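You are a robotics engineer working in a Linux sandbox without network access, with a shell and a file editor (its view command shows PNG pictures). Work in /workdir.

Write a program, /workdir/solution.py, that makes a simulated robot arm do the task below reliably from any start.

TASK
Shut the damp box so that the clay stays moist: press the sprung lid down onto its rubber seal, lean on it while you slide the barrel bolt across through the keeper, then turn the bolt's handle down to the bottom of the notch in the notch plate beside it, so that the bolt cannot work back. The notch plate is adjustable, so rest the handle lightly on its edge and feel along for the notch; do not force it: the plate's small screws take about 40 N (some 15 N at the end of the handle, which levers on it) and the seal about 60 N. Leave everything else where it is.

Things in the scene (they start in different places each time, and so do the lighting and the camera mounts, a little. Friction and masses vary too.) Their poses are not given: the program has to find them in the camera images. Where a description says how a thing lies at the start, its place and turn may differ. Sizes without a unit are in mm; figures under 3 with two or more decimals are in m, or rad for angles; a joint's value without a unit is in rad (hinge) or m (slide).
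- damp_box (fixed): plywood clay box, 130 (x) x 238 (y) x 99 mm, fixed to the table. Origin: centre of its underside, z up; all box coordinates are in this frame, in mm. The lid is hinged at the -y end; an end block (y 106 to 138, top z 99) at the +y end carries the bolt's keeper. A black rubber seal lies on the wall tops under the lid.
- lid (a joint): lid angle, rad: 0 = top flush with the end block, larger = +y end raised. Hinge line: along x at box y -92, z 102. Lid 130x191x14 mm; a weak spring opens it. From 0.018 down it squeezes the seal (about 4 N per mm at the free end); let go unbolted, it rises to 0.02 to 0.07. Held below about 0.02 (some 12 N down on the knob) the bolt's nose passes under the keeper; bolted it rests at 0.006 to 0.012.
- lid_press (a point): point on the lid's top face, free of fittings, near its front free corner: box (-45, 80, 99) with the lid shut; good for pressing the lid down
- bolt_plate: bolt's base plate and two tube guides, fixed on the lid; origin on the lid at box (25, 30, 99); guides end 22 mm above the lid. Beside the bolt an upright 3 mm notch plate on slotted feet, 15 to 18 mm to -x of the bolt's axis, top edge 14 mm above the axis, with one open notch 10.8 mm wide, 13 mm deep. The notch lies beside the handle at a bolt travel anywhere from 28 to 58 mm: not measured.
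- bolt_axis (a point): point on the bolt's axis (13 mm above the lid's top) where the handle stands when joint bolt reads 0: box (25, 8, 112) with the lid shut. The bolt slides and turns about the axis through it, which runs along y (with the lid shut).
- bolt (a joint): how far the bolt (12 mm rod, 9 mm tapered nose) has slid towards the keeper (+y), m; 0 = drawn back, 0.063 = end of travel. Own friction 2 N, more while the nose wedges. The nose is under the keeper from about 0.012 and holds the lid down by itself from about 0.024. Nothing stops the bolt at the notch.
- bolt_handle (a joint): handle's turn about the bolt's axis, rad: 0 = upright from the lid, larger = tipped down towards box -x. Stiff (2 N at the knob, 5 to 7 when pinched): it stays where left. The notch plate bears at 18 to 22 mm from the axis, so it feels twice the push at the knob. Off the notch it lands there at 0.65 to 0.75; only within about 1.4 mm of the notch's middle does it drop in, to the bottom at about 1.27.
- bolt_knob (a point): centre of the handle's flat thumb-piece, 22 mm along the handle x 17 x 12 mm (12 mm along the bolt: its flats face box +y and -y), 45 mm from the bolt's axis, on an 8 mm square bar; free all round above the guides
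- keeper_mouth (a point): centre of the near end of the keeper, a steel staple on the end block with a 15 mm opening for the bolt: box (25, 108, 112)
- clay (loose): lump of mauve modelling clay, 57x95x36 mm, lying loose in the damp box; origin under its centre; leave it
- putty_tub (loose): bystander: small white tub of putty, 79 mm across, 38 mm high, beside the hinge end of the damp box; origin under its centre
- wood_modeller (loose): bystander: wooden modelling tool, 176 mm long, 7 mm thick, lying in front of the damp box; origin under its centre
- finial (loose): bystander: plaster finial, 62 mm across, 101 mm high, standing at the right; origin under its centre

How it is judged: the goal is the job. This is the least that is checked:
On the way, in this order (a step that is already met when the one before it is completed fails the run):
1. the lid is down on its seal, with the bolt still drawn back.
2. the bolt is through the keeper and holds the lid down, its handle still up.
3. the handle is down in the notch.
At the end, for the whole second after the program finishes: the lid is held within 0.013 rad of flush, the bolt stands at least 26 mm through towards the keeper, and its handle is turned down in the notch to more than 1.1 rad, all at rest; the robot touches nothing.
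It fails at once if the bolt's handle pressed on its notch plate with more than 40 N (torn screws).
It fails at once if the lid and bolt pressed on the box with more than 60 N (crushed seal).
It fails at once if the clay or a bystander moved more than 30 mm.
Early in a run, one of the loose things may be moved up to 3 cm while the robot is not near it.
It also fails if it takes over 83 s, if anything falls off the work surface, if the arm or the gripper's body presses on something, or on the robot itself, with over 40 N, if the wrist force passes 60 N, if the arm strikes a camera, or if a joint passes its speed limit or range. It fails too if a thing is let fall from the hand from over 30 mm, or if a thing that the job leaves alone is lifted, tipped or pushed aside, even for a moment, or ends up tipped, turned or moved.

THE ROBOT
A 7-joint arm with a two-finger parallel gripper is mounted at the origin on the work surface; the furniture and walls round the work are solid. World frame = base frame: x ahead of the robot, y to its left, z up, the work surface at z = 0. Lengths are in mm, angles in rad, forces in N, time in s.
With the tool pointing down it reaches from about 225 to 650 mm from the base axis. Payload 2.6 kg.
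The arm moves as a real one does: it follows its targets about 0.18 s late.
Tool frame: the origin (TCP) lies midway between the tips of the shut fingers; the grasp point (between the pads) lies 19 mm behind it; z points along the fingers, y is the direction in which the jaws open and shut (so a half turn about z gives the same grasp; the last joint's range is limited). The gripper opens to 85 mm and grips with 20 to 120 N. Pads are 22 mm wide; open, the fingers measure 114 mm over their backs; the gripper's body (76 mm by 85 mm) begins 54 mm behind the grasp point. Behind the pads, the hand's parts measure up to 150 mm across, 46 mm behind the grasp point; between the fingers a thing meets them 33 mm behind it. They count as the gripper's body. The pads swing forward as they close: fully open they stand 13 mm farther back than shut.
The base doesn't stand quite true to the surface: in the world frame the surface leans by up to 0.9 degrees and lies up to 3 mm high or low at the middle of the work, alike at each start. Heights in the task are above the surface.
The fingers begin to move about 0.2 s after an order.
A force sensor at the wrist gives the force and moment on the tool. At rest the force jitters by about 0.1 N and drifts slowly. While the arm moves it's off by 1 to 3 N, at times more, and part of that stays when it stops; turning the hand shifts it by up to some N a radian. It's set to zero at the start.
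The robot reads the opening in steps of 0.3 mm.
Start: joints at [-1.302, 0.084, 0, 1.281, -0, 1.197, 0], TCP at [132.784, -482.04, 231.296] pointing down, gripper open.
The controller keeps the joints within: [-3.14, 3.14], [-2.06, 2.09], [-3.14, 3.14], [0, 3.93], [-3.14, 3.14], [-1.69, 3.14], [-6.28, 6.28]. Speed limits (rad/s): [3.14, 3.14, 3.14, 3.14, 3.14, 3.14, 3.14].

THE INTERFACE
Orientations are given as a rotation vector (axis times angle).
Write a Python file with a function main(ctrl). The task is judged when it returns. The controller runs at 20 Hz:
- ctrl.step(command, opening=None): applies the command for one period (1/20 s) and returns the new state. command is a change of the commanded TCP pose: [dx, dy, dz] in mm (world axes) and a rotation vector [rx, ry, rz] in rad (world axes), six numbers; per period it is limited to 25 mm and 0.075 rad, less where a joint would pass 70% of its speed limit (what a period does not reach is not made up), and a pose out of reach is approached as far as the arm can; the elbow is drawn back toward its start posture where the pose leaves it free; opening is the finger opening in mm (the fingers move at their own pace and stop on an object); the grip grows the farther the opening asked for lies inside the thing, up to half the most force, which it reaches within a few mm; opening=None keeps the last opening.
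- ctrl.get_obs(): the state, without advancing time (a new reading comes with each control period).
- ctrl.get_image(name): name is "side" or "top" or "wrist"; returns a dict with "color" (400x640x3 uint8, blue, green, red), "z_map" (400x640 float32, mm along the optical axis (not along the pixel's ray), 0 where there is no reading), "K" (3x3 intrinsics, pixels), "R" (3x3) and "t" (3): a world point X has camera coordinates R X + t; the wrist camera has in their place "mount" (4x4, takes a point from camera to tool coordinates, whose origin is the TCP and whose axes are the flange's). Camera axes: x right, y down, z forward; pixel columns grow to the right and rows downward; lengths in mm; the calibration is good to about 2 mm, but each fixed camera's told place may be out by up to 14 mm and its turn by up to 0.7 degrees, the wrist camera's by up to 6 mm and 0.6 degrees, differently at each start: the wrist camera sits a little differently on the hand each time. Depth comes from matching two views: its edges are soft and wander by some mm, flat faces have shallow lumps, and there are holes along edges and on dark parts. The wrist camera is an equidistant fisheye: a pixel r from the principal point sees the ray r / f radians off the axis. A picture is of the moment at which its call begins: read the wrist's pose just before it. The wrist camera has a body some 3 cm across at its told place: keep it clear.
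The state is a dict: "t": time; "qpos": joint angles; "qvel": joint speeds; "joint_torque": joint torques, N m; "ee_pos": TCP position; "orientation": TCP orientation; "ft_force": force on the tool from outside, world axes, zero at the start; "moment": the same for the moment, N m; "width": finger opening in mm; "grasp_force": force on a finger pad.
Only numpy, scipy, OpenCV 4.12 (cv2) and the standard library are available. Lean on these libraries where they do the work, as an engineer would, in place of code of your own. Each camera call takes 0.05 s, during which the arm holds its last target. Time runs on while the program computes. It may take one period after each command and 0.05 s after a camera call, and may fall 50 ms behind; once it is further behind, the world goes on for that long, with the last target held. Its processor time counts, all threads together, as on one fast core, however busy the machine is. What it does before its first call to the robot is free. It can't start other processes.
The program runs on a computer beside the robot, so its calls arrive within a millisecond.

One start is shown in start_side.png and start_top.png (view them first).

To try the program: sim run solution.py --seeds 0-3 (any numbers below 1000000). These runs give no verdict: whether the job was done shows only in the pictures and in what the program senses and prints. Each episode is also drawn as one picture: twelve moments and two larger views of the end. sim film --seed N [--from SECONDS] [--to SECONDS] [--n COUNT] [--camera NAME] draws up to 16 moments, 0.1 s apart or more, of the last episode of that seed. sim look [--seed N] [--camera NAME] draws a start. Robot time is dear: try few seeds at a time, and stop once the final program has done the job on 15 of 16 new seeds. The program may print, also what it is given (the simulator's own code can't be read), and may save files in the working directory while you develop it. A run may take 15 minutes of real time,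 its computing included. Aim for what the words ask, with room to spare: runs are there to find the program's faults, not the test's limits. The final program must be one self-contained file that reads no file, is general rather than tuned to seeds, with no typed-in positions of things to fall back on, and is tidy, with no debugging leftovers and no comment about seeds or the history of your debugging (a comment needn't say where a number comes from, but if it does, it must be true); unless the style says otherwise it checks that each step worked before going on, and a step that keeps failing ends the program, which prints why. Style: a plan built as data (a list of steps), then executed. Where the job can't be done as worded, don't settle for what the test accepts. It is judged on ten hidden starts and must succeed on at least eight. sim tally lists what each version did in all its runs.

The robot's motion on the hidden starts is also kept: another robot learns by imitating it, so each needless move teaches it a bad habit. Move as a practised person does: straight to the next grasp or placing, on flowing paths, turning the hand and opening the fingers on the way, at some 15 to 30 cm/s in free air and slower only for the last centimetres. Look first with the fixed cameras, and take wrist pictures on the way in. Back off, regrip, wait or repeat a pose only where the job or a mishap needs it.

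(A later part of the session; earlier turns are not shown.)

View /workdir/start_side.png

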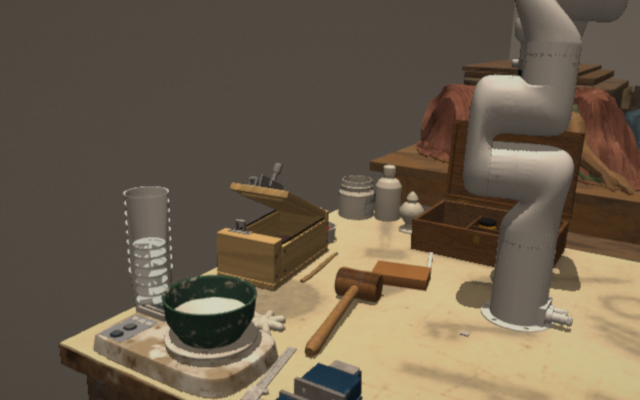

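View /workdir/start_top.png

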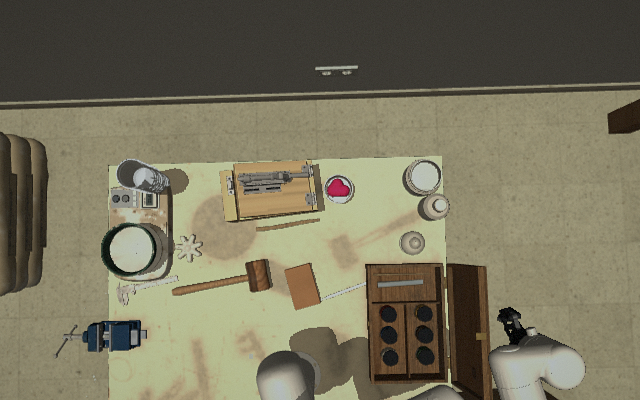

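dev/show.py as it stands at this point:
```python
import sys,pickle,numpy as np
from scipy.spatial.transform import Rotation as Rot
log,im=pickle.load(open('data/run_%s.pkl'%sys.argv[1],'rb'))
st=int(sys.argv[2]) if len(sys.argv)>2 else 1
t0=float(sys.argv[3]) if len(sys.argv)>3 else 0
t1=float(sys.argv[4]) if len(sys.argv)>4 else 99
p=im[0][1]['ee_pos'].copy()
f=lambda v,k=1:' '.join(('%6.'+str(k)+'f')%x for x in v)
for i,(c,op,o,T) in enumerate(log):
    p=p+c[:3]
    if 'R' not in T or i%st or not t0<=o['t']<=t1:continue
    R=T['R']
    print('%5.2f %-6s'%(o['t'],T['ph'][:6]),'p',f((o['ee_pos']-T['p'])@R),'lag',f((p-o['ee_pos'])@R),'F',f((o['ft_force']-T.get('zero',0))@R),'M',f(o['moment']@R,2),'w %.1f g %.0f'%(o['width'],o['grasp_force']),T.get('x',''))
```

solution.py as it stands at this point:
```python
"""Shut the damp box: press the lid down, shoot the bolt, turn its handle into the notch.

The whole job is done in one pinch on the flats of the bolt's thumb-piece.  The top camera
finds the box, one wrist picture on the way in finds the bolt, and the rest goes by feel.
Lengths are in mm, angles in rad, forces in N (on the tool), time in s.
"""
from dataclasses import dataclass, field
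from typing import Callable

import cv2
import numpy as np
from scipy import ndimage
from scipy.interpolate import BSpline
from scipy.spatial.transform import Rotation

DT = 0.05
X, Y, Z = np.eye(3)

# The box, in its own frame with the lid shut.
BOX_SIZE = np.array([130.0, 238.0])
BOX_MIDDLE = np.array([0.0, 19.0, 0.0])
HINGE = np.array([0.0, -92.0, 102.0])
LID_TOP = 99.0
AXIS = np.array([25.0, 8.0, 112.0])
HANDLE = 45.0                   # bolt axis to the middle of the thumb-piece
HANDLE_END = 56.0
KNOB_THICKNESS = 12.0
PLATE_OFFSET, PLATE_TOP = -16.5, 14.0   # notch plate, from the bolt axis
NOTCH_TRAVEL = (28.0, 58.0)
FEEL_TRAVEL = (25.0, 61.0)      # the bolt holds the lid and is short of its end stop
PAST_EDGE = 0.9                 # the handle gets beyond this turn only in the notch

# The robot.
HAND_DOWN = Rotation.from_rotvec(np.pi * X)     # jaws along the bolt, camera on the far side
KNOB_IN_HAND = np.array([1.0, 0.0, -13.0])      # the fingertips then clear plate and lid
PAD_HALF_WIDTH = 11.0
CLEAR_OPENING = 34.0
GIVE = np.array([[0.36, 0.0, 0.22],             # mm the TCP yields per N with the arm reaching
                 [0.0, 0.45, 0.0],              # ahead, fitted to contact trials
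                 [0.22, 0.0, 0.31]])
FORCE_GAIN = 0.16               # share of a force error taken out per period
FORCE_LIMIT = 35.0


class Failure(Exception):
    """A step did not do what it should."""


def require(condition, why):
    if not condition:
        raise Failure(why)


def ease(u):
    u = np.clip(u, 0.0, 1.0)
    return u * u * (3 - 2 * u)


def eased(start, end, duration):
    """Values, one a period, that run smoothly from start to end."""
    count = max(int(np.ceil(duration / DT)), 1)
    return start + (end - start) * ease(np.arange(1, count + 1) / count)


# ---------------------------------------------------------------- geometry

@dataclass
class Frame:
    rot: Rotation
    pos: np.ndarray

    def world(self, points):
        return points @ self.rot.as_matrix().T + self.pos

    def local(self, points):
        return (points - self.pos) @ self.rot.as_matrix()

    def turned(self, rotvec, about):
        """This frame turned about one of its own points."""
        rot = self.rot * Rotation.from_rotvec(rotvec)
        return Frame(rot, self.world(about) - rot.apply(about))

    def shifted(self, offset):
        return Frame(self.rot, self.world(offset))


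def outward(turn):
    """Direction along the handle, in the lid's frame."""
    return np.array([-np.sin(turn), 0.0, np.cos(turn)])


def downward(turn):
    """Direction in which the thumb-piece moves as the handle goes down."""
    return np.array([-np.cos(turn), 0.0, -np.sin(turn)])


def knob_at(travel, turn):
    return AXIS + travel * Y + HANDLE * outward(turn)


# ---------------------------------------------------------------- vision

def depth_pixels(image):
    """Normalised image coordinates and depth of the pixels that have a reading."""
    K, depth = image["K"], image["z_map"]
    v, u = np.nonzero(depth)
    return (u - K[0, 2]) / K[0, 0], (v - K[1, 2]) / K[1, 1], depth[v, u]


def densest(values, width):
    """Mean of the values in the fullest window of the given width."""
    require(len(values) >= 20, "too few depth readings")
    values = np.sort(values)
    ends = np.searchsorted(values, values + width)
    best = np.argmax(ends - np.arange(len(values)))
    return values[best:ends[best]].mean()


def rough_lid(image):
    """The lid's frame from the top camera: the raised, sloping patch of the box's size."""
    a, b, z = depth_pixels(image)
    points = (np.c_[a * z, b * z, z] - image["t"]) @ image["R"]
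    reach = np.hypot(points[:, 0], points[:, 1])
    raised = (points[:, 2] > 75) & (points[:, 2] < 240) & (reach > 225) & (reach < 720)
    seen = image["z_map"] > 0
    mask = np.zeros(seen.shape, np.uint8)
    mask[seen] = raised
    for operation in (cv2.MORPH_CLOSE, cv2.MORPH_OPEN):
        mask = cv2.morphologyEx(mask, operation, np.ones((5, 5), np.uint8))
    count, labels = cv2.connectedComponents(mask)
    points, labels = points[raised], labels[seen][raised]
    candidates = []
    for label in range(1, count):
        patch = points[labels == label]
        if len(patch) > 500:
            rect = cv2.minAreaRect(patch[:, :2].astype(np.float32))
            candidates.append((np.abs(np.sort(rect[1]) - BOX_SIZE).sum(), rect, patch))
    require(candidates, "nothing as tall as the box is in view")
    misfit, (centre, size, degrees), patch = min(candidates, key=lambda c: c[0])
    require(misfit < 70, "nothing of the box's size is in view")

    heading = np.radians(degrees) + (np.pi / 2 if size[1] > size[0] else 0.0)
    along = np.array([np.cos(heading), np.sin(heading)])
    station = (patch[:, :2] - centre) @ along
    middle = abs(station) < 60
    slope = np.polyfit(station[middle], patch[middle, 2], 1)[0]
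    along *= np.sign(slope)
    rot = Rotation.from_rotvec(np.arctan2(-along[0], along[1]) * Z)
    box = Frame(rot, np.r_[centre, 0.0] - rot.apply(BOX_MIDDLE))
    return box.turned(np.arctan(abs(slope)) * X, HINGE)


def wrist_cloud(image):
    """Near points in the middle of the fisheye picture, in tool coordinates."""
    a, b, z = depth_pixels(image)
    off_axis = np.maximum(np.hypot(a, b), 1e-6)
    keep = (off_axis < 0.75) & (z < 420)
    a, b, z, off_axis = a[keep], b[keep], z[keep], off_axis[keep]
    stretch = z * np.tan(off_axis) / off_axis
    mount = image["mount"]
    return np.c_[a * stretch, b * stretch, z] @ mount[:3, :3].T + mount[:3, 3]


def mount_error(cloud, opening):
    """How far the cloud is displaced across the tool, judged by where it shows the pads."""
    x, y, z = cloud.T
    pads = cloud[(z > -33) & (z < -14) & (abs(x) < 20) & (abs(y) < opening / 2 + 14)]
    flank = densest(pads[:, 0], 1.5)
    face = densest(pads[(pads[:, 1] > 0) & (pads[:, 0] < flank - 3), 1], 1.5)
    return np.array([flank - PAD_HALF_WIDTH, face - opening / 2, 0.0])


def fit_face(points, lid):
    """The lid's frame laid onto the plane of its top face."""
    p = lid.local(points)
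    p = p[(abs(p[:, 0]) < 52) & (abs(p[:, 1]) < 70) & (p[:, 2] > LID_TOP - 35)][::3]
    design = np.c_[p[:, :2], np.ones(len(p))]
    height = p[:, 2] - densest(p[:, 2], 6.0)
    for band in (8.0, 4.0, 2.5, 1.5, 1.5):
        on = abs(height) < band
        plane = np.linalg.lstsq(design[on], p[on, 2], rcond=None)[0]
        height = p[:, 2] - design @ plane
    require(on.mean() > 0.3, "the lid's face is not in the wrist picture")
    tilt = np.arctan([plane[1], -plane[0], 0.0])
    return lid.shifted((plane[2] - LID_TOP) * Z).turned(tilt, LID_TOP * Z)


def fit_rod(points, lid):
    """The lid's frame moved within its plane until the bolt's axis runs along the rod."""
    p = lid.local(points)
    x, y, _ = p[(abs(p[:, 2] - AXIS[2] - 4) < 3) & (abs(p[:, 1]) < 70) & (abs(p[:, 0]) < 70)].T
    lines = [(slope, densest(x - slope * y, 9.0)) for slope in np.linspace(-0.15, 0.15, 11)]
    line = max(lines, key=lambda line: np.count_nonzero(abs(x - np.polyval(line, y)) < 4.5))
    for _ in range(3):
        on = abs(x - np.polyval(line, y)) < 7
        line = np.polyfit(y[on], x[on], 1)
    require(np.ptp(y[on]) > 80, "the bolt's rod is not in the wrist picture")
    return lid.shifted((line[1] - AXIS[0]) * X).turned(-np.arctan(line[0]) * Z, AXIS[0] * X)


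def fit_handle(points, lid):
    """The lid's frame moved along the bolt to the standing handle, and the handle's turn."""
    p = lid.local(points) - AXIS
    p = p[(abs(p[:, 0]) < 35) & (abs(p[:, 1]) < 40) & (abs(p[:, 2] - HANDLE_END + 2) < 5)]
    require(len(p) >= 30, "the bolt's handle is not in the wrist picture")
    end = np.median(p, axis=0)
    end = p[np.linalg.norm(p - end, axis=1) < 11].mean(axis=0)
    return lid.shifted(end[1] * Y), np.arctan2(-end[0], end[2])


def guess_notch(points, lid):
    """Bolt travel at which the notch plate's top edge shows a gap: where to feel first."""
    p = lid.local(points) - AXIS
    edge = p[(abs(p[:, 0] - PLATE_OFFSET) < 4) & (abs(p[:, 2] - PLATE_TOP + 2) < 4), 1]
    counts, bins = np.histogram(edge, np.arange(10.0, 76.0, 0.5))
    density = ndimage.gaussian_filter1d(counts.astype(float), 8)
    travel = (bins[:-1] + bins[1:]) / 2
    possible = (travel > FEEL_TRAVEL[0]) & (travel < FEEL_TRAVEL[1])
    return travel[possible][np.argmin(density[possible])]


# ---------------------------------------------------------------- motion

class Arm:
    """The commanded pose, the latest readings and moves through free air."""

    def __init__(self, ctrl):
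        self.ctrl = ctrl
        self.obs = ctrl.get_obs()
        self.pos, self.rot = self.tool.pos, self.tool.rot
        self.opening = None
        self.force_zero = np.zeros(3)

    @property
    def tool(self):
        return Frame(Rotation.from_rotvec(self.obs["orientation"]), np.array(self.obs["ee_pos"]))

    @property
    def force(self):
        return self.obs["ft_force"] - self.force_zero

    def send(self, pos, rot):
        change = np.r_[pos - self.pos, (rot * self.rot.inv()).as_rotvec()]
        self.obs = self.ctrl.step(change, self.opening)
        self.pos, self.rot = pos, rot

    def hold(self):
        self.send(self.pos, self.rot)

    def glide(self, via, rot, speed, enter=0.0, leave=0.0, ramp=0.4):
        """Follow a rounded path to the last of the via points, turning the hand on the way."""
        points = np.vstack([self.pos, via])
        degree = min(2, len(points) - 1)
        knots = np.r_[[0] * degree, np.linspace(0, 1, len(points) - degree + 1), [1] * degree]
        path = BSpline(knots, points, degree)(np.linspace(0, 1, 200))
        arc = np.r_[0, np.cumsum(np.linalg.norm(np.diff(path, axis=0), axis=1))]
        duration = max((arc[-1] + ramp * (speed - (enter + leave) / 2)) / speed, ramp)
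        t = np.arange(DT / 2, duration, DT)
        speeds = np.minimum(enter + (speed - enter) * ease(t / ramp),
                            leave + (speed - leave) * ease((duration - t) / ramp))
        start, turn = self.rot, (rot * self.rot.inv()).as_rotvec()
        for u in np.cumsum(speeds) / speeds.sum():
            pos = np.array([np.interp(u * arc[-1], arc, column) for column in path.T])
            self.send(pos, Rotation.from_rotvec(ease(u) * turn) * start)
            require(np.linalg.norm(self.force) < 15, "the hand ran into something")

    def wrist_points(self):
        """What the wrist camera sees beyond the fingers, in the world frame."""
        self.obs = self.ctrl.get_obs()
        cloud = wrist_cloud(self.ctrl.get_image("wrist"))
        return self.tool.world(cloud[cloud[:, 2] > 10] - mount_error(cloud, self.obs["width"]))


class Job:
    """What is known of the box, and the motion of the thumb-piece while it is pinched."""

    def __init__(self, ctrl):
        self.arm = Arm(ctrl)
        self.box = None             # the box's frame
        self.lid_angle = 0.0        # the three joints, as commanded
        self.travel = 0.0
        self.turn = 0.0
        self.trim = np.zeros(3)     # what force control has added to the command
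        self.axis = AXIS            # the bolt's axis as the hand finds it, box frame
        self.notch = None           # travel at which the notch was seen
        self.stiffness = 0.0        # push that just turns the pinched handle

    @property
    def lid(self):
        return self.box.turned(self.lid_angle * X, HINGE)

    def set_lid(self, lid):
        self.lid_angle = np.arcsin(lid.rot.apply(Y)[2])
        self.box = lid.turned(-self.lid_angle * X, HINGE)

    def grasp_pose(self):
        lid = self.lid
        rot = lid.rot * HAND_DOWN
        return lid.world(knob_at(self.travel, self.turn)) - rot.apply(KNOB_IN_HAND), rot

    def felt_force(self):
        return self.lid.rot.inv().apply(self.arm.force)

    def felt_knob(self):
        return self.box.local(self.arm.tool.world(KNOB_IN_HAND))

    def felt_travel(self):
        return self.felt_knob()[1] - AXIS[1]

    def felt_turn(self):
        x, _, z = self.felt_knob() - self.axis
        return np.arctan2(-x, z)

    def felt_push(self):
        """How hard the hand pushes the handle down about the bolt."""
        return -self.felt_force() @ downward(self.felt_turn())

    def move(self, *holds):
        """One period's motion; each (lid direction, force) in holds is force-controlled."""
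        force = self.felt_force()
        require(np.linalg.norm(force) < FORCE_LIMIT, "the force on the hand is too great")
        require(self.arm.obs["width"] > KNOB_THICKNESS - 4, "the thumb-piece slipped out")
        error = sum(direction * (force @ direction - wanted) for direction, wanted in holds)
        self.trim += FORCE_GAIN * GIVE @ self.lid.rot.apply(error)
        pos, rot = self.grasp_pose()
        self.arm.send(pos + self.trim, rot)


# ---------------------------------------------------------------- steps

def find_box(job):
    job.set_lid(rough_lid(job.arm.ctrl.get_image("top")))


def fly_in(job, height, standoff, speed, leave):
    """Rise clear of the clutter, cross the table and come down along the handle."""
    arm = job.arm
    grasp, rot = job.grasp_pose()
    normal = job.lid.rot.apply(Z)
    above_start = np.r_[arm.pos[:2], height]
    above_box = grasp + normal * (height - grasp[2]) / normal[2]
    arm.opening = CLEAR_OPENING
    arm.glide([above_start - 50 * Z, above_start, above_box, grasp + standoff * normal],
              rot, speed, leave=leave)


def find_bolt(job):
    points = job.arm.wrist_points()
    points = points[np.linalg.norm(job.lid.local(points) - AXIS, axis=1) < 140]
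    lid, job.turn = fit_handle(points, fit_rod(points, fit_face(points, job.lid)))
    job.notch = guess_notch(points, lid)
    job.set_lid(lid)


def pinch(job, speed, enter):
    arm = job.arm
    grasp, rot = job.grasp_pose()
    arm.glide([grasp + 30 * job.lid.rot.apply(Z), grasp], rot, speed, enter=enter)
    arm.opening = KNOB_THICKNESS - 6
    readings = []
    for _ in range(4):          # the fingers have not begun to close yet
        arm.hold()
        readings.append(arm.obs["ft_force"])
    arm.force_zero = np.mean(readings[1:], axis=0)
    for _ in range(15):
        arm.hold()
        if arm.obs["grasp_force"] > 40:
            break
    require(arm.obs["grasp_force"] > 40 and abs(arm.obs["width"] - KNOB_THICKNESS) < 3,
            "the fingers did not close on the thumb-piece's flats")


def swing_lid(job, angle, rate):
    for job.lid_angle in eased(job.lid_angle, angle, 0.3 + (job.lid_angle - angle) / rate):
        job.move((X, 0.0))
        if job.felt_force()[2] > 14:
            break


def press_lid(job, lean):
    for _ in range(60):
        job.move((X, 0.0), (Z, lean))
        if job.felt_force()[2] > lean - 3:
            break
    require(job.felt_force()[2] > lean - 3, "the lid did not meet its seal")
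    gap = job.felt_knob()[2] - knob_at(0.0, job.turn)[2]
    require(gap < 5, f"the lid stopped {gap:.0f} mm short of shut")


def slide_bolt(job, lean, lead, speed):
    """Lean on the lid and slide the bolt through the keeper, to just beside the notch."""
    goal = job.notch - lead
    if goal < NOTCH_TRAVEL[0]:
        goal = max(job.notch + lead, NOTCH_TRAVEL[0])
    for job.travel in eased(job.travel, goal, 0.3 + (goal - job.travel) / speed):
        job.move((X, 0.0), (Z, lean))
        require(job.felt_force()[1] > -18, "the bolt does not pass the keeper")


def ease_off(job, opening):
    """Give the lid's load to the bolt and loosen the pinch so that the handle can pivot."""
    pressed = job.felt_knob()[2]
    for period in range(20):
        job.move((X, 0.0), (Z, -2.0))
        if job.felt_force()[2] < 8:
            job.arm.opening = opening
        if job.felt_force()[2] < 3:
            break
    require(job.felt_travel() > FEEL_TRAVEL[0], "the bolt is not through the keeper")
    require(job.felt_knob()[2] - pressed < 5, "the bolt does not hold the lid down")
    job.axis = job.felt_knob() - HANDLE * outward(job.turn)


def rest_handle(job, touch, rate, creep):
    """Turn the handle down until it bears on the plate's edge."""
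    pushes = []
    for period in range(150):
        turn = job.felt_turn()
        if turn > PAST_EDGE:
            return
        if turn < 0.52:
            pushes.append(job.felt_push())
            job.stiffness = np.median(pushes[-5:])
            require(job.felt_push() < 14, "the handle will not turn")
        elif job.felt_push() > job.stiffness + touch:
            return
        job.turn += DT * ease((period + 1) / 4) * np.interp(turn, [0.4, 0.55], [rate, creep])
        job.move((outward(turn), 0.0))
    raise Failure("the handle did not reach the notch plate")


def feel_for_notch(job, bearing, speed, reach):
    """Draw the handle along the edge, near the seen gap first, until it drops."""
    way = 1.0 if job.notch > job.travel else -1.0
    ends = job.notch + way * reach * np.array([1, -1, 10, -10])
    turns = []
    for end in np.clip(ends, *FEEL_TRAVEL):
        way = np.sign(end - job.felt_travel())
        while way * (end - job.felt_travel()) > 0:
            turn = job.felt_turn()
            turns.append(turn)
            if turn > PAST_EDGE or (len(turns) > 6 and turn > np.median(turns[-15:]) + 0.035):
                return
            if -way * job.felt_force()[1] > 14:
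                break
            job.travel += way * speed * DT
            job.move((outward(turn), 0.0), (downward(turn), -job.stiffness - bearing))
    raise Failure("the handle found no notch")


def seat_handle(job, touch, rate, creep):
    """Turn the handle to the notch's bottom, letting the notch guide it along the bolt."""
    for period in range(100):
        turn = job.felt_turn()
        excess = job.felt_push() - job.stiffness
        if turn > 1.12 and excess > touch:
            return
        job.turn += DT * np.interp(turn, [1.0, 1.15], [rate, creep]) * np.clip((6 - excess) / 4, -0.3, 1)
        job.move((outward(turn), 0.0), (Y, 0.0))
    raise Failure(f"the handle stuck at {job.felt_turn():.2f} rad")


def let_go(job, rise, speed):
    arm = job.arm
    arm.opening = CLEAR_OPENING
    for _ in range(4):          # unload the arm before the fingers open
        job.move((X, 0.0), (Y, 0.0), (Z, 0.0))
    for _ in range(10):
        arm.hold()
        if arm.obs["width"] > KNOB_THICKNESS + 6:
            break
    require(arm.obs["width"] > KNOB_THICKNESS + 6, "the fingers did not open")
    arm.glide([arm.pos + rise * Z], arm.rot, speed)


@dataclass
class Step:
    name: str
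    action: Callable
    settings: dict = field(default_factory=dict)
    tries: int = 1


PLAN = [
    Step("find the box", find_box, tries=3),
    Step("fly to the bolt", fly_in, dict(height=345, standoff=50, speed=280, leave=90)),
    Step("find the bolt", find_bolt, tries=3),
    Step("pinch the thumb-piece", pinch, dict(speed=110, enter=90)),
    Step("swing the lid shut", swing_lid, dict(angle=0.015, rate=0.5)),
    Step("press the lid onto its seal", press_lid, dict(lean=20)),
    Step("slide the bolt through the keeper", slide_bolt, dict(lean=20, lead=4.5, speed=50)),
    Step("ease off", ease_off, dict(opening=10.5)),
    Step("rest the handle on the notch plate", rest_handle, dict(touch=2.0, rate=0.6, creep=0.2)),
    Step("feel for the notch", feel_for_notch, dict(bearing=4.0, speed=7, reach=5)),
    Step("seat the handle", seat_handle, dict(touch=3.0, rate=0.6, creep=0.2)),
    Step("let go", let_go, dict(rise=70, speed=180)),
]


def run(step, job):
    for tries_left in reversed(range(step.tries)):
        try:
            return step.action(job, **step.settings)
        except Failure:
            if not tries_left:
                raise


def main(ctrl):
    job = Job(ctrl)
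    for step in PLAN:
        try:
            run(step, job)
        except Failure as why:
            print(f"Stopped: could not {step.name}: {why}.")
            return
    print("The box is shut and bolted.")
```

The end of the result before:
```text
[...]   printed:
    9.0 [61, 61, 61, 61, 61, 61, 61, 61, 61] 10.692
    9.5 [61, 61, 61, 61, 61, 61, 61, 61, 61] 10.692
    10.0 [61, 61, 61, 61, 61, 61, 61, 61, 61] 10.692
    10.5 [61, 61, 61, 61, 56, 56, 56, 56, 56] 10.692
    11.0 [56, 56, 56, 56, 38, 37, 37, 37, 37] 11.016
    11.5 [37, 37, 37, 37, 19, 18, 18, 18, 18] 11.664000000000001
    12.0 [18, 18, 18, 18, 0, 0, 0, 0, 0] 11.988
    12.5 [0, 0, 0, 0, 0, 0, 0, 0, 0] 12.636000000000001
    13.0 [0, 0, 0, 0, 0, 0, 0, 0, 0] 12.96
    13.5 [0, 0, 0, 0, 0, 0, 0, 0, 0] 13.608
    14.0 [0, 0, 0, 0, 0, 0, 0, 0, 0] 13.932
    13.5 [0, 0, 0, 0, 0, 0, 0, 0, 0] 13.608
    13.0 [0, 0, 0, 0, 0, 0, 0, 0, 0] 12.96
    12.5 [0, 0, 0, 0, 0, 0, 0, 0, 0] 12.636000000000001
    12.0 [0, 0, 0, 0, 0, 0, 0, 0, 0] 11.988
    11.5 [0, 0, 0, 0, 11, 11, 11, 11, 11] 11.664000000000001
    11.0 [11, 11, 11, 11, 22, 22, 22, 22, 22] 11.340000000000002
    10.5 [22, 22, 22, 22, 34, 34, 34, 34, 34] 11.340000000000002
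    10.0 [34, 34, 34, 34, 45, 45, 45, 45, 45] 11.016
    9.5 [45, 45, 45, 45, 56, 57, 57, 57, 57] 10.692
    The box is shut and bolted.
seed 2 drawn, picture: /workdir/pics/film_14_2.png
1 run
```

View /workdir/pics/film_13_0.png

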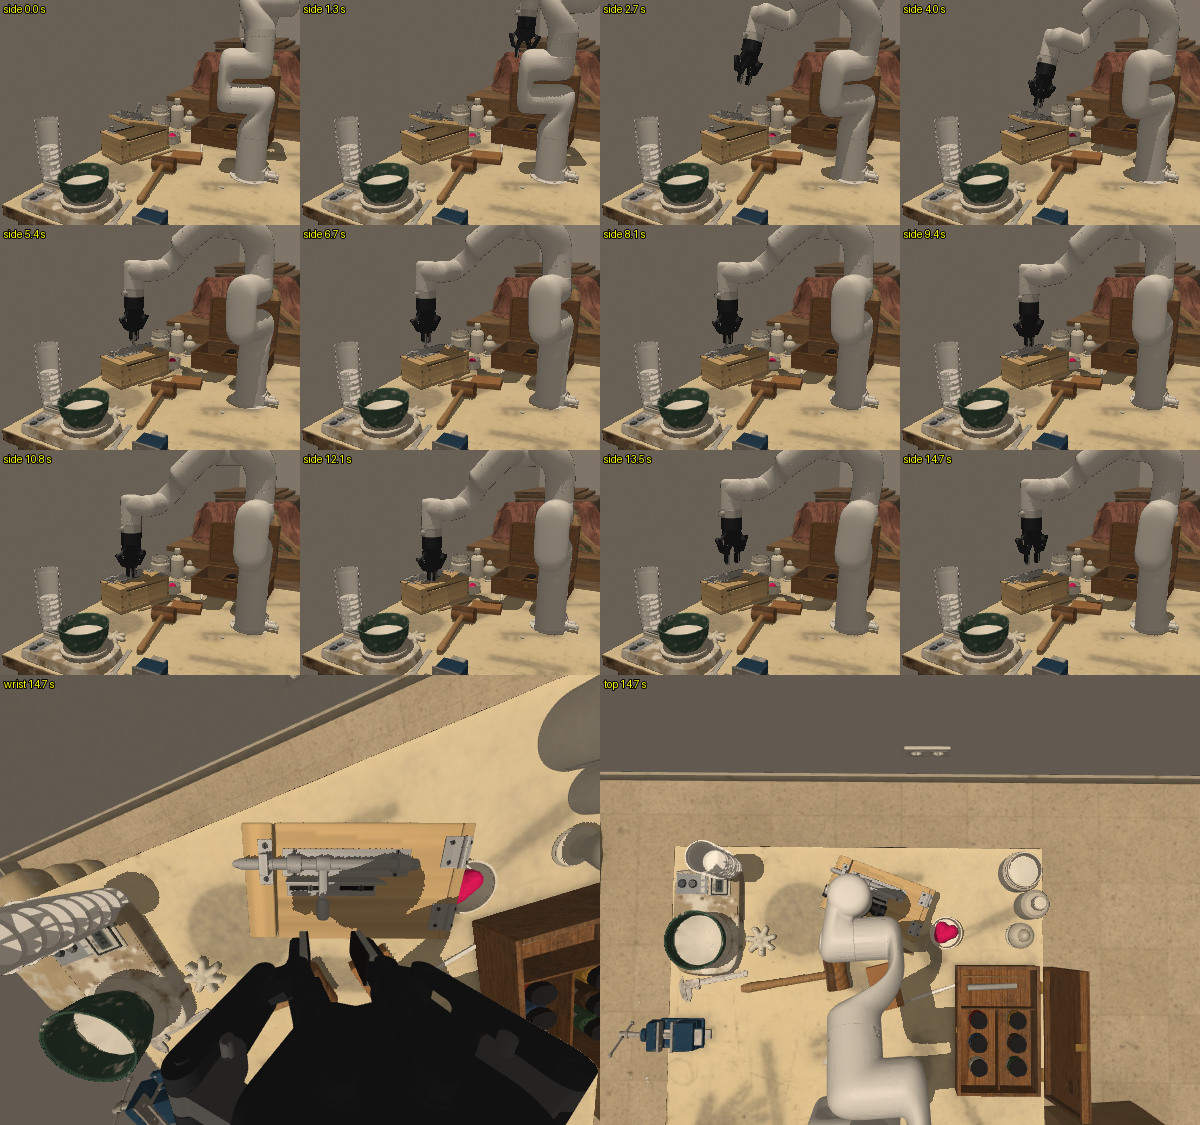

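```bash
cd /workdir; python3 - <<'E'
s=open('solution.py').read()
s=s.replace("opening=10.5","opening=11.5")
s=s.replace("""        self.trim += FORCE_GAIN * GIVE @ self.lid.rot.apply(error)
""","""        change = FORCE_GAIN * GIVE @ self.lid.rot.apply(error)
        along = self.lid.rot.apply(Y)
        if error[1] == 0:
            change -= along * (change @ along)
        self.trim += change
""")
s=s.replace("""        if job.felt_force()[2] < 8:
            job.arm.opening = opening""","""        if job.felt_force()[2] < 13:
            job.arm.opening = opening""")
open('solution.py','w').write(s)
E
cat solution.py dev/hook.py dev/rec.py > dev/t.py; sim run dev/t.py --seeds 0-1;  python3 dev/show.py 18995 2 7.3 16 | cut -c1-170
```

```text
seed 0: ran (14.2 s)
  peaks (forces smoothed over 0.04 s; joint_speed as a share of its limit): {'wrist_N': 19.26, 'joint_speed': 0.25}
  printed:
    box [440.4 -17.2   3.7] [ 0.     0.01  -0.347] lid 0.311 turn 0.175 notch 46.2
     4.00 pinch          trav -21.7 turn 0.107 z 184.4 push -1.3 stiff 0.0 g 61 [-1.4 -0.1  1. ]
     4.90 swing_lid      trav -3.1 turn 0.163 z 161.6 push 1.4 stiff 0.0 g 62 [ 0.5 -2.2  5.5]
     5.50 press_lid      trav -0.4 turn 0.198 z 156.5 push 3.5 stiff 0.0 g 64 [ 0.1 -2.  17.1]
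     6.65 slide_bolt     trav 38.7 turn 0.205 z 155.8 push 5.7 stiff 0.0 g 64 [ 2.2 -1.8 17.3]
     7.10 ease_off       trav 41.2 turn 0.175 z 156.5 push 1.4 stiff 0.0 g 21 [1.2 0.6 1.3]
     9.15 rest_handle    trav 41.4 turn 0.769 z 145.2 push 7.5 stiff 5.4 g 22 [ 3.5 -1.4  7.2]
     9.45 feel_for_notch trav 42.2 turn 0.827 z 143.5 push 5.0 stiff 5.4 g 21 [ 2.5 -1.5  4.5]
    11.55 seat_handle    trav 43.0 turn 1.485 z 116.4 push 8.5 stiff 5.4 g 23 [-1.8 -0.2  8.7]
    12.65 let_go         trav 43.0 turn 0.643 z 178.9 push 0.3 stiff 5.4 g 0 [0.  0.2 0.5]
    The box is shut and bolted.
    key 19420
seed 1: ran (15.65 s)
  peaks (forces smoothed over 0.04 s; joint_speed as a share of its limit): {'wrist_N': 18.72, 'joint_speed': 0.25}
  printed:
    box [481.2  -1.8   4.7] [ 0.    -0.006 -0.132] lid 0.490 turn 0.112 notch 54.8
     4.00 pinch          trav -37.9 turn 0.059 z 197.4 push -0.8 stiff 0.0 g 62 [-0.8  0.1  0.4]
     5.30 swing_lid      trav -2.5 turn 0.123 z 161.0 push 0.1 stiff 0.0 g 62 [-0.4 -1.6  4.1]
     6.05 press_lid      trav -0.4 turn 0.165 z 155.8 push 3.8 stiff 0.0 g 64 [ 1.  -0.1 17. ]
     7.40 slide_bolt     trav 47.2 turn 0.178 z 155.0 push 4.7 stiff 0.0 g 64 [ 1.5 -1.4 17.8]
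     7.90 ease_off       trav 49.4 turn 0.112 z 156.0 push 0.3 stiff 0.0 g 20 [-0.  -0.4  2.7]
    10.05 rest_handle    trav 49.5 turn 0.759 z 144.9 push 7.9 stiff 5.7 g 21 [ 3.3 -1.3  7.9]
    10.90 feel_for_notch trav 53.3 turn 0.832 z 142.8 push 5.9 stiff 5.7 g 21 [ 3.5 -2.6  4.8]
    13.00 seat_handle    trav 54.9 turn 1.485 z 115.6 push 9.4 stiff 5.7 g 23 [-2.2 -0.7  9.6]
    14.10 let_go         trav 54.9 turn 0.644 z 178.1 push 0.4 stiff 5.7 g 0 [-0.2  0.8  0.9]
    The box is shut and bolted.
    key 18995
seed 0 drawn, picture: /workdir/pics/film_16_0.png
seed 1 drawn, picture: /workdir/pics/film_16_1.png
2 run
 7.35 slide_ p   16.5   54.0  142.0 lag   -4.5    3.8   -6.2 F    1.1   -1.7   17.8 M  -0.66  -0.43   0.13 w 10.7 g 64 th 0.177 push 4.4 rad 16.9
 7.45 ease_o p   16.5   56.4  142.0 lag   -3.7    1.6   -5.1 F    1.5   -1.3   18.1 M  -0.65  -0.41   0.12 w 10.7 g 64 th 0.178 push 4.7 rad 17.3
 7.55 ease_o p   16.5   57.5  142.1 lag   -2.2    0.4   -3.2 F    0.8   -1.4   14.7 M  -0.64  -0.36   0.14 w 10.7 g 64 th 0.179 push 4.1 rad 16.7
 7.65 ease_o p   16.6   57.7  142.4 lag   -1.2    0.2   -1.9 F    0.1   -1.6   11.5 M  -0.60  -0.23   0.14 w 10.7 g 63 th 0.176 push 2.6 rad 12.4
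 7.75 ease_o p   16.9   57.7  142.9 lag   -0.6    0.3   -1.2 F   -0.5   -1.4    8.1 M  -0.47  -0.06   0.14 w 10.7 g 63 th 0.167 push 1.3 rad 10.1
 7.85 ease_o p   17.1   57.6  142.9 lag   -0.2    0.3   -0.4 F   -0.2   -0.3    4.0 M  -0.35  -0.15   0.14 w 11.7 g 21 th 0.159 push 0.5 rad 6.4
 7.95 rest_h p   17.2   57.6  143.1 lag   -0.3    0.3   -0.1 F    0.2   -0.3    1.7 M  -0.31  -0.11   0.13 w 11.7 g 19 th 0.112 push 0.3 rad 2.7
 8.05 rest_h p   17.2   57.6  143.1 lag   -2.0    0.3   -0.3 F    1.0   -0.0    0.1 M  -0.30  -0.30   0.13 w 11.7 g 19 th 0.109 push 0.3 rad 1.0
 8.15 rest_h p   16.9   57.6  143.1 lag   -4.4    0.3   -0.9 F    5.8    0.2   -2.7 M  -0.21  -1.10   0.14 w 11.7 g 19 th 0.111 push 3.2 rad -1.6
 8.25 rest_h p   15.5   57.6  143.0 lag   -5.8    0.3   -1.7 F    5.4    0.3   -1.9 M  -0.22  -1.15   0.10 w 11.7 g 19 th 0.129 push 5.9 rad -3.7
 8.35 rest_h p   13.2   57.6  142.6 lag   -6.2    0.4   -2.4 F    5.5    0.0   -0.1 M  -0.27  -1.11   0.07 w 11.7 g 19 th 0.173 push 5.1 rad -1.7
 8.45 rest_h p   10.8   57.6  142.2 lag   -6.4    0.4   -2.9 F    5.5   -0.1    1.1 M  -0.32  -1.09   0.09 w 11.7 g 19 th 0.226 push 5.8 rad -0.5
 8.55 rest_h p    8.4   57.6  141.5 lag   -6.4    0.4   -3.4 F    4.9   -0.1    2.7 M  -0.34  -1.01   0.08 w 11.7 g 20 th 0.281 push 5.4 rad 0.3
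 8.65 rest_h p    6.1   57.6  140.8 lag   -6.4    0.4   -3.8 F    4.4   -0.5    3.7 M  -0.38  -0.95   0.09 w 11.7 g 20 th 0.336 push 5.3 rad 1.3
 8.75 rest_h p    3.8   57.6  139.9 lag   -6.3    0.4   -4.2 F    4.3   -0.7    4.8 M  -0.38  -0.86   0.10 w 11.7 g 20 th 0.391 push 5.3 rad 2.1
 8.85 rest_h p    1.5   57.6  138.9 lag   -6.0    0.4   -4.4 F    3.5   -1.1    5.7 M  -0.44  -0.80   0.07 w 11.7 g 20 th 0.445 push 5.7 rad 2.9
 8.95 rest_h p   -0.6   57.6  137.8 lag   -5.2    0.4   -4.1 F    2.8   -1.2    6.1 M  -0.46  -0.73   0.08 w 11.7 g 20 th 0.498 push 5.5 rad 3.6
 9.05 rest_h p   -2.2   57.6  136.9 lag   -4.4    0.4   -3.7 F    2.9   -1.3    6.3 M  -0.50  -0.70   0.09 w 11.7 g 20 th 0.545 push 5.8 rad 3.7
 9.15 rest_h p   -3.4   57.6  136.2 lag   -3.9    0.4   -3.4 F    2.6   -1.3    6.5 M  -0.50  -0.64   0.07 w 11.7 g 20 th 0.582 push 5.5 rad 3.9
 9.25 rest_h p   -4.3   57.7  135.7 lag   -3.7    0.4   -3.3 F    2.7   -1.0    6.3 M  -0.48  -0.60   0.07 w 11.7 g 20 th 0.607 push 6.1 rad 3.7
 9.35 rest_h p   -5.1   57.7  135.2 lag   -3.6    0.4   -3.3 F    2.6   -1.2    6.3 M  -0.44  -0.61   0.07 w 11.7 g 20 th 0.628 push 5.9 rad 3.6
 9.45 rest_h p   -5.9   57.7  134.7 lag   -3.6    0.4   -3.3 F    2.3   -1.2    6.1 M  -0.47  -0.64   0.05 w 11.7 g 20 th 0.648 push 5.8 rad 3.3
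 9.55 rest_h p   -6.6   57.7  134.2 lag   -3.5    0.4   -3.3 F    2.7   -1.0    6.4 M  -0.49  -0.62   0.07 w 11.7 g 21 th 0.667 push 5.7 rad 3.3
 9.65 rest_h p   -7.3   57.7  133.6 lag   -3.5    0.4   -3.3 F    2.2   -1.5    6.3 M  -0.50  -0.59   0.07 w 11.7 g 21 th 0.687 push 6.0 rad 3.6
 9.75 rest_h p   -8.0   57.7  133.1 lag   -3.5    0.4   -3.3 F    2.3   -1.4    6.8 M  -0.54  -0.61   0.05 w 11.7 g 21 th 0.706 push 6.1 rad 3.6
 9.85 rest_h p   -8.6   57.7  132.7 lag   -3.6    0.4   -3.5 F    2.7   -1.4    7.0 M  -0.51  -0.64   0.06 w 11.7 g 21 th 0.724 push 6.3 rad 3.6
 9.95 rest_h p   -9.1   57.7  132.3 lag   -3.8    0.4   -3.6 F    2.6   -1.5    7.1 M  -0.53  -0.70   0.06 w 11.7 g 21 th 0.739 push 6.9 rad 3.5
10.05 rest_h p   -9.6   57.7  131.9 lag   -3.9    0.4   -3.9 F    3.3   -1.4    7.9 M  -0.55  -0.77   0.07 w 11.7 g 21 th 0.752 push 7.4 rad 3.1
10.15 feel_f p  -10.0   57.7  131.5 lag   -3.8    1.1   -3.6 F    3.5   -1.8    8.2 M  -0.59  -0.81   0.04 w 11.7 g 21 th 0.765 push 8.4 rad 3.1
10.25 feel_f p  -10.3   57.8  131.3 lag   -3.8    1.7   -3.5 F    4.5   -3.3    8.3 M  -0.82  -0.96   0.05 w 11.7 g 21 th 0.776 push 8.5 rad 3.2
10.35 feel_f p  -10.5   58.0  131.2 lag   -3.8    2.3   -3.3 F    4.8   -4.7    8.1 M  -1.05  -1.02   0.05 w 11.7 g 21 th 0.780 push 9.2 rad 2.4
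10.45 feel_f p  -10.6   58.2  131.1 lag   -3.9    2.8   -3.3 F    5.2   -5.7    8.1 M  -1.24  -1.09   0.06 w 11.7 g 21 th 0.785 push 9.2 rad 2.2
10.55 feel_f p  -10.6   58.4  131.1 lag   -3.9    3.2   -3.2 F    5.5   -7.1    7.8 M  -1.45  -1.15   0.06 w 11.7 g 21 th 0.786 push 9.4 rad 1.9
10.65 feel_f p  -10.8   58.9  131.0 lag   -3.8    3.5   -3.1 F    5.6   -6.6    7.2 M  -1.36  -1.14   0.05 w 11.7 g 21 th 0.790 push 9.3 rad 1.1
10.75 feel_f p  -11.1   59.6  130.8 lag   -3.7    3.4   -3.0 F    5.0   -5.8    6.1 M  -1.22  -1.02   0.05 w 11.7 g 21 th 0.792 push 8.0 rad 1.1
10.85 feel_f p  -12.0   60.8  130.1 lag   -3.3    2.9   -2.7 F    3.1   -2.7    4.5 M  -0.75  -0.81   0.06 w 11.7 g 21 th 0.805 push 5.2 rad 0.4
10.95 seat_h p  -12.7   62.0  129.6 lag   -3.7    1.9   -3.5 F    3.7   -2.3    4.9 M  -0.68  -0.77   0.05 w 11.7 g 21 th 0.832 push 5.9 rad 0.7
11.05 seat_h p  -13.5   62.8  128.8 lag   -4.5    0.8   -4.9 F    2.0   -2.0    6.2 M  -0.59  -0.56   0.05 w 11.7 g 21 th 0.848 push 5.5 rad 1.3
11.15 seat_h p  -14.9   63.0  127.3 lag   -4.7    0.4   -5.7 F    0.5   -1.9    7.2 M  -0.56  -0.31   0.06 w 11.7 g 21 th 0.883 push 6.0 rad 3.6
11.25 seat_h p  -16.5   63.1  125.3 lag   -4.5    0.2   -6.1 F   -0.5   -1.6    8.3 M  -0.52  -0.13   0.05 w 11.7 g 21 th 0.933 push 6.4 rad 5.1
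11.35 seat_h p  -18.2   63.0  123.0 lag   -4.3    0.1   -6.3 F   -1.3   -0.9    8.4 M  -0.45  -0.03   0.05 w 11.7 g 21 th 0.991 push 6.3 rad 5.7
11.45 seat_h p  -19.9   63.0  120.6 lag   -3.8    0.0   -6.0 F   -1.5   -1.3    8.0 M  -0.41  -0.00   0.05 w 11.7 g 21 th 1.052 push 6.3 rad 5.0
11.55 seat_h p  -21.3   63.0  118.2 lag   -3.2   -0.1   -5.1 F   -1.5   -1.0    7.9 M  -0.36  -0.03   0.07 w 11.7 g 22 th 1.113 push 6.3 rad 4.8
11.65 seat_h p  -22.4   63.0  116.2 lag   -2.8   -0.1   -4.2 F   -1.1   -0.8    7.0 M  -0.32  -0.09   0.06 w 11.7 g 22 th 1.167 push 6.0 rad 4.2
11.75 seat_h p  -23.2   63.0  114.8 lag   -2.6   -0.1   -3.7 F   -0.4   -0.3    6.5 M  -0.27  -0.15   0.07 w 11.7 g 22 th 1.207 push 5.8 rad 3.3
11.85 seat_h p  -23.8   63.0  113.7 lag   -2.4   -0.1   -3.6 F   -0.1   -0.3    6.5 M  -0.25  -0.21   0.05 w 11.7 g 22 th 1.234 push 5.9 rad 2.4
11.95 seat_h p  -24.3   63.0  112.7 lag   -2.4   -0.1   -3.5 F    0.1   -0.2    6.2 M  -0.23  -0.23   0.06 w 11.7 g 22 th 1.259 push 6.3 rad 2.2
12.05 seat_h p  -24.7   63.0  111.7 lag   -2.2   -0.1   -3.4 F    0.2   -0.3    6.2 M  -0.26  -0.24   0.05 w 11.7 g 22 th 1.282 push 5.7 rad 1.5
12.15 seat_h p  -25.2   63.0  110.7 lag   -2.1   -0.1   -3.4 F   -0.3   -0.1    5.9 M  -0.23  -0.20   0.06 w 11.7 g 22 th 1.303 push 5.7 rad 1.5
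12.25 seat_h p  -25.6   63.0  109.7 lag   -2.1   -0.1   -3.4 F   -0.5    0.0    6.4 M  -0.24  -0.19   0.08 w 11.7 g 22 th 1.325 push 5.8 rad 1.8
12.35 seat_h p  -26.0   63.0  108.8 lag   -2.0   -0.1   -3.4 F   -0.3   -0.4    6.2 M  -0.29  -0.17   0.06 w 11.7 g 22 th 1.346 push 6.2 rad 1.9
12.45 seat_h p  -26.4   63.0  107.8 lag   -2.0   -0.1   -3.4 F   -0.5   -0.3    6.2 M  -0.28  -0.13   0.07 w 11.7 g 22 th 1.367 push 6.1 rad 1.7
12.55 seat_h p  -26.7   63.0  106.8 lag   -1.9   -0.1   -3.3 F   -0.6   -0.1    6.3 M  -0.23  -0.13   0.07 w 11.7 g 22 th 1.389 push 6.2 rad 2.0
12.65 seat_h p  -27.0   63.0  105.8 lag   -1.9   -0.1   -3.3 F   -0.7   -0.1    6.3 M  -0.25  -0.14   0.07 w 11.7 g 22 th 1.410 push 6.2 rad 1.8
12.75 seat_h p  -27.3   63.0  104.8 lag   -1.8   -0.1   -3.3 F   -1.0   -0.5    6.3 M  -0.25  -0.11   0.05 w 11.7 g 22 th 1.430 push 6.4 rad 1.8
12.85 seat_h p  -27.6   63.0  103.8 lag   -1.8   -0.1   -3.4 F   -1.1   -0.4    7.2 M  -0.33  -0.08   0.05 w 11.7 g 22 th 1.451 push 6.5 rad 1.8
12.95 seat_h p  -27.8   63.1  103.0 lag   -1.9   -0.1   -3.6 F   -1.7   -0.6    8.5 M  -0.34   0.02   0.06 w 11.7 g 22 th 1.469 push 7.4 rad 1.8
13.05 let_go p  -28.0   63.1  102.2 lag   -1.7   -0.2   -2.8 F   -2.6   -0.7   10.1 M  -0.31   0.11   0.07 w 11.7 g 23 th 1.485 push 9.4 rad 3.1
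13.15 let_go p  -28.0   63.1  101.9 lag   -1.2   -0.2   -1.7 F   -3.3   -0.9   10.8 M  -0.35   0.22   0.07 w 11.7 g 23 th 1.498 push 10.5 rad 3.6
13.25 let_go p  -28.4   63.0  101.5 lag   -0.6   -0.1   -0.8 F    0.1    1.0    0.3 M  -0.01  -0.01   0.03 w 17.5 g 0 th 1.499 push 10.6 rad 4.1
13.35 let_go p  -29.0   62.9  100.7 lag   -0.0   -0.0    0.0 F    0.0    0.7    0.2 M  -0.00  -0.01   0.03 w 32.4 g 0 th 1.499 push 10.6 rad 4.1
13.45 let_go p  -29.1   62.9  100.7 lag    0.1    0.0    2.9 F   -0.0    0.5    0.1 M  -0.01  -0.02   0.05 w 34.0 g 0 th 1.499 push 10.6 rad 4.1
13.55 let_go p  -29.3   62.8  102.2 lag    0.3    0.1   10.4 F   -0.1    0.8   -0.0 M  -0.01  -0.00   0.04 w 34.0 g 0 th 1.499 push 10.6 rad 4.1
13.65 let_go p  -29.5   62.8  107.7 lag    0.6    0.1   20.1 F    0.3    0.7   -0.8 M   0.02  -0.01   0.03 w 34.0 g 0 th 1.499 push 10.6 rad 4.1
13.75 let_go p  -29.4   62.8  118.6 lag    0.6    0.1   26.8 F    0.6    0.4   -0.1 M   0.00  -0.01   0.05 w 34.0 g 0 th 1.499 push 10.6 rad 4.1
13.85 let_go p  -29.0   62.9  133.8 lag    0.3    0.0   26.2 F    0.3    0.9   -1.0 M   0.00  -0.00   0.04 w 34.0 g 0 th 1.499 push 10.6 rad 4.1
13.95 let_go p  -28.4   63.0  149.3 lag   -0.2   -0.1   18.9 F   -0.6    0.9    0.4 M   0.00  -0.01   0.05 w 34.0 g 0 th 1.499 push 10.6 rad 4.1
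14.05 let_go p  -28.1   63.0  161.2 lag   -0.6   -0.2    9.4 F    0.1    0.1    1.2 M  -0.01  -0.01   0.04 w 34.0 g 0 th 1.499 push 10.6 rad 4.1
14.15 let_go p  -28.0   63.0  167.7 lag   -0.6   -0.2    3.0 F    0.3    0.7    0.7 M  -0.01  -0.02   0.03 w 34.0 g 0 th 1.499 push 10.6 rad 4.1
14.25 let_go p  -28.3   63.0  170.0 lag   -0.4   -0.1    0.7 F   -0.1    0.5    0.7 M  -0.01  -0.01   0.04 w 34.0 g 0 th 1.499 push 10.6 rad 4.1
```

```bash
cd /workdir; cat > dev/e3.py <<'E'

def probe(job):
    a=job.arm;TAG['x']=''
    a.opening=11.5
    a.glide([job.box.world(np.array([-45,-40,150.])),job.box.world(np.array([-45,-40,106.]))],a.rot,120)
    for _ in range(6):a.hold()
    z=a.force[2]
    for i in range(150):
        a.send(a.pos-0.2*Z,a.rot)
        if a.force[2]-z>2:break
    print('touch z',job.box.local(a.tool.pos).round(2),a.tool.pos.round(2))
PLAN.append(Step('probe',probe))
E
cat solution.py dev/e3.py dev/hook.py dev/rec.py > dev/t.py; sim run dev/t.py --seeds 0-5 | grep -v -e pinch -e swing -e press_l -e drawn -e printed -e probe -e let_go
```

```text
seed 0: ran (18.05 s)
  peaks (forces smoothed over 0.04 s; joint_speed as a share of its limit): {'wrist_N': 19.26, 'joint_speed': 0.25}
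    box [440.4 -17.2   3.7] [ 0.     0.01  -0.347] lid 0.311 turn 0.175 notch 46.2
     6.65 slide_bolt     trav 38.7 turn 0.205 z 155.8 push 5.7 stiff 0.0 g 64 [ 2.2 -1.8 17.3]
     7.10 ease_off       trav 41.2 turn 0.175 z 156.5 push 1.4 stiff 0.0 g 21 [1.2 0.6 1.3]
     9.15 rest_handle    trav 41.4 turn 0.769 z 145.2 push 7.5 stiff 5.4 g 22 [ 3.5 -1.4  7.2]
     9.45 feel_for_notch trav 42.2 turn 0.827 z 143.5 push 5.0 stiff 5.4 g 21 [ 2.5 -1.5  4.5]
    11.55 seat_handle    trav 43.0 turn 1.485 z 116.4 push 8.5 stiff 5.4 g 23 [-1.8 -0.2  8.7]
    touch z [-44.88 -40.    98.23] [385.53 -39.92 102.42]
    The box is shut and bolted.
    key 19420
seed 1: ran (19.75 s)
  peaks (forces smoothed over 0.04 s; joint_speed as a share of its limit): {'wrist_N': 18.72, 'joint_speed': 0.25}
    box [481.2  -1.8   4.7] [ 0.    -0.006 -0.132] lid 0.490 turn 0.112 notch 54.8
     7.40 slide_bolt     trav 47.2 turn 0.178 z 155.0 push 4.7 stiff 0.0 g 64 [ 1.5 -1.4 17.8]
     7.90 ease_off       trav 49.4 turn 0.112 z 156.0 push 0.3 stiff 0.0 g 20 [-0.  -0.4  2.7]
    10.05 rest_handle    trav 49.5 turn 0.759 z 144.9 push 7.9 stiff 5.7 g 21 [ 3.3 -1.3  7.9]
    10.90 feel_for_notch trav 53.3 turn 0.832 z 142.8 push 5.9 stiff 5.7 g 21 [ 3.5 -2.6  4.8]
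    13.00 seat_handle    trav 54.9 turn 1.485 z 115.6 push 9.4 stiff 5.7 g 23 [-2.2 -0.7  9.6]
    touch z [-44.99 -40.01  97.63] [430.79 -35.5  102.09]
    The box is shut and bolted.
    key 18995
seed 2: ran (19.45 s)
  peaks (forces smoothed over 0.04 s; joint_speed as a share of its limit): {'wrist_N': 18.68, 'joint_speed': 0.25}
    box [481.2 -25.8   4.5] [0.    0.013 0.166] lid 0.381 turn 0.228 notch 46.8
     7.20 slide_bolt     trav 37.3 turn 0.275 z 153.7 push 5.8 stiff 0.0 g 64 [ 0.8 -1.9 18.3]
     7.70 ease_off       trav 40.4 turn 0.228 z 154.8 push 1.0 stiff 0.0 g 19 [ 0.7 -2.7  1.5]
     9.30 rest_handle    trav 40.6 turn 0.693 z 146.0 push 8.2 stiff 6.1 g 21 [ 5.1 -2.7  6.7]
    10.55 feel_for_notch trav 46.9 turn 0.765 z 144.0 push 5.7 stiff 6.1 g 21 [ 3.  -4.5  5.2]
    12.60 seat_handle    trav 48.1 turn 1.446 z 116.9 push 9.4 stiff 6.1 g 23 [-2.   0.1  9.7]
    touch z [-44.85 -40.03  96.98] [444.84 -72.51 102.07]
    The box is shut and bolted.
    key 19563
seed 3: ran (19.95 s)
  peaks (forces smoothed over 0.04 s; joint_speed as a share of its limit): {'wrist_N': 18.97, 'joint_speed': 0.25}
    box [473.5  67.1   3.8] [0.    0.01  0.095] lid 0.305 turn 0.066 notch 31.2
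     7.15 slide_bolt     trav 31.7 turn 0.100 z 155.2 push 3.5 stiff 0.0 g 64 [ 1.8 -1.8 17.4]
     7.65 ease_off       trav 34.5 turn 0.066 z 156.1 push 0.2 stiff 0.0 g 20 [ 0.1 -1.7  2.1]
    10.05 rest_handle    trav 34.7 turn 0.793 z 143.6 push 8.1 stiff 6.0 g 21 [ 3.5 -1.8  7.9]
    11.15 feel_for_notch trav 31.4 turn 0.874 z 141.2 push 5.5 stiff 6.0 g 21 [2.6 4.3 5. ]
    13.35 seat_handle    trav 30.4 turn 1.521 z 113.7 push 9.5 stiff 6.0 g 24 [-2.4 -0.4  9.6]
    touch z [-44.89 -40.01  97.31] [433.57  23.15 101.57]
    The box is shut and bolted.
    key 19615
seed 4: ran (18.55 s)
  peaks (forces smoothed over 0.04 s; joint_speed as a share of its limit): {'wrist_N': 17.53, 'joint_speed': 0.26}
    box [472.1  46.9   1.4] [ 0.    -0.003  0.226] lid 0.482 turn 0.170 notch 26.2
     7.25 slide_bolt     trav 26.0 turn 0.229 z 153.3 push 5.0 stiff 0.0 g 63 [ 0.9 -1.7 18.2]
     7.70 ease_off       trav 29.1 turn 0.170 z 154.1 push 1.6 stiff 0.0 g 23 [ 1.3 -2.5  2.3]
     9.50 rest_handle    trav 29.2 turn 0.714 z 144.4 push 8.8 stiff 6.3 g 23 [ 5.2 -2.6  7.4]
    10.75 feel_for_notch trav 24.6 turn 0.791 z 142.2 push 6.3 stiff 6.3 g 23 [3.5 5.4 5.3]
    12.70 seat_handle    trav 24.2 turn 1.439 z 116.2 push 9.8 stiff 6.3 g 25 [-1.2  0.3 10.1]
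    touch z [-44.96 -40.03 100.44] [437.04  -2.22 101.72]
    The box is shut and bolted.
    key 19256
seed 5: ran (18.25 s)
  peaks (forces smoothed over 0.04 s; joint_speed as a share of its limit): {'wrist_N': 18.61, 'joint_speed': 0.25}
    box [467.   43.5   1.6] [0.    0.007 0.029] lid 0.439 turn 0.222 notch 27.2
     7.00 slide_bolt     trav 27.7 turn 0.269 z 154.8 push 5.9 stiff 0.0 g 64 [ 1.1 -0.7 18.2]
     7.45 ease_off       trav 30.6 turn 0.222 z 155.5 push 1.5 stiff 0.0 g 22 [ 1.  -0.6  2.4]
     9.25 rest_handle    trav 30.7 turn 0.726 z 145.8 push 9.3 stiff 6.5 g 22 [ 5.3 -1.2  8.1]
    10.30 feel_for_notch trav 27.9 turn 0.793 z 143.8 push 6.0 stiff 6.5 g 21 [3.2 6.8 5.3]
    12.30 seat_handle    trav 27.3 turn 1.451 z 117.3 push 10.0 stiff 6.5 g 24 [-1.8  0.  10.3]
    touch z [-44.94 -40.    99.9 ] [423.98   2.25 101.79]
    The box is shut and bolted.
    key 19482
6 run
```

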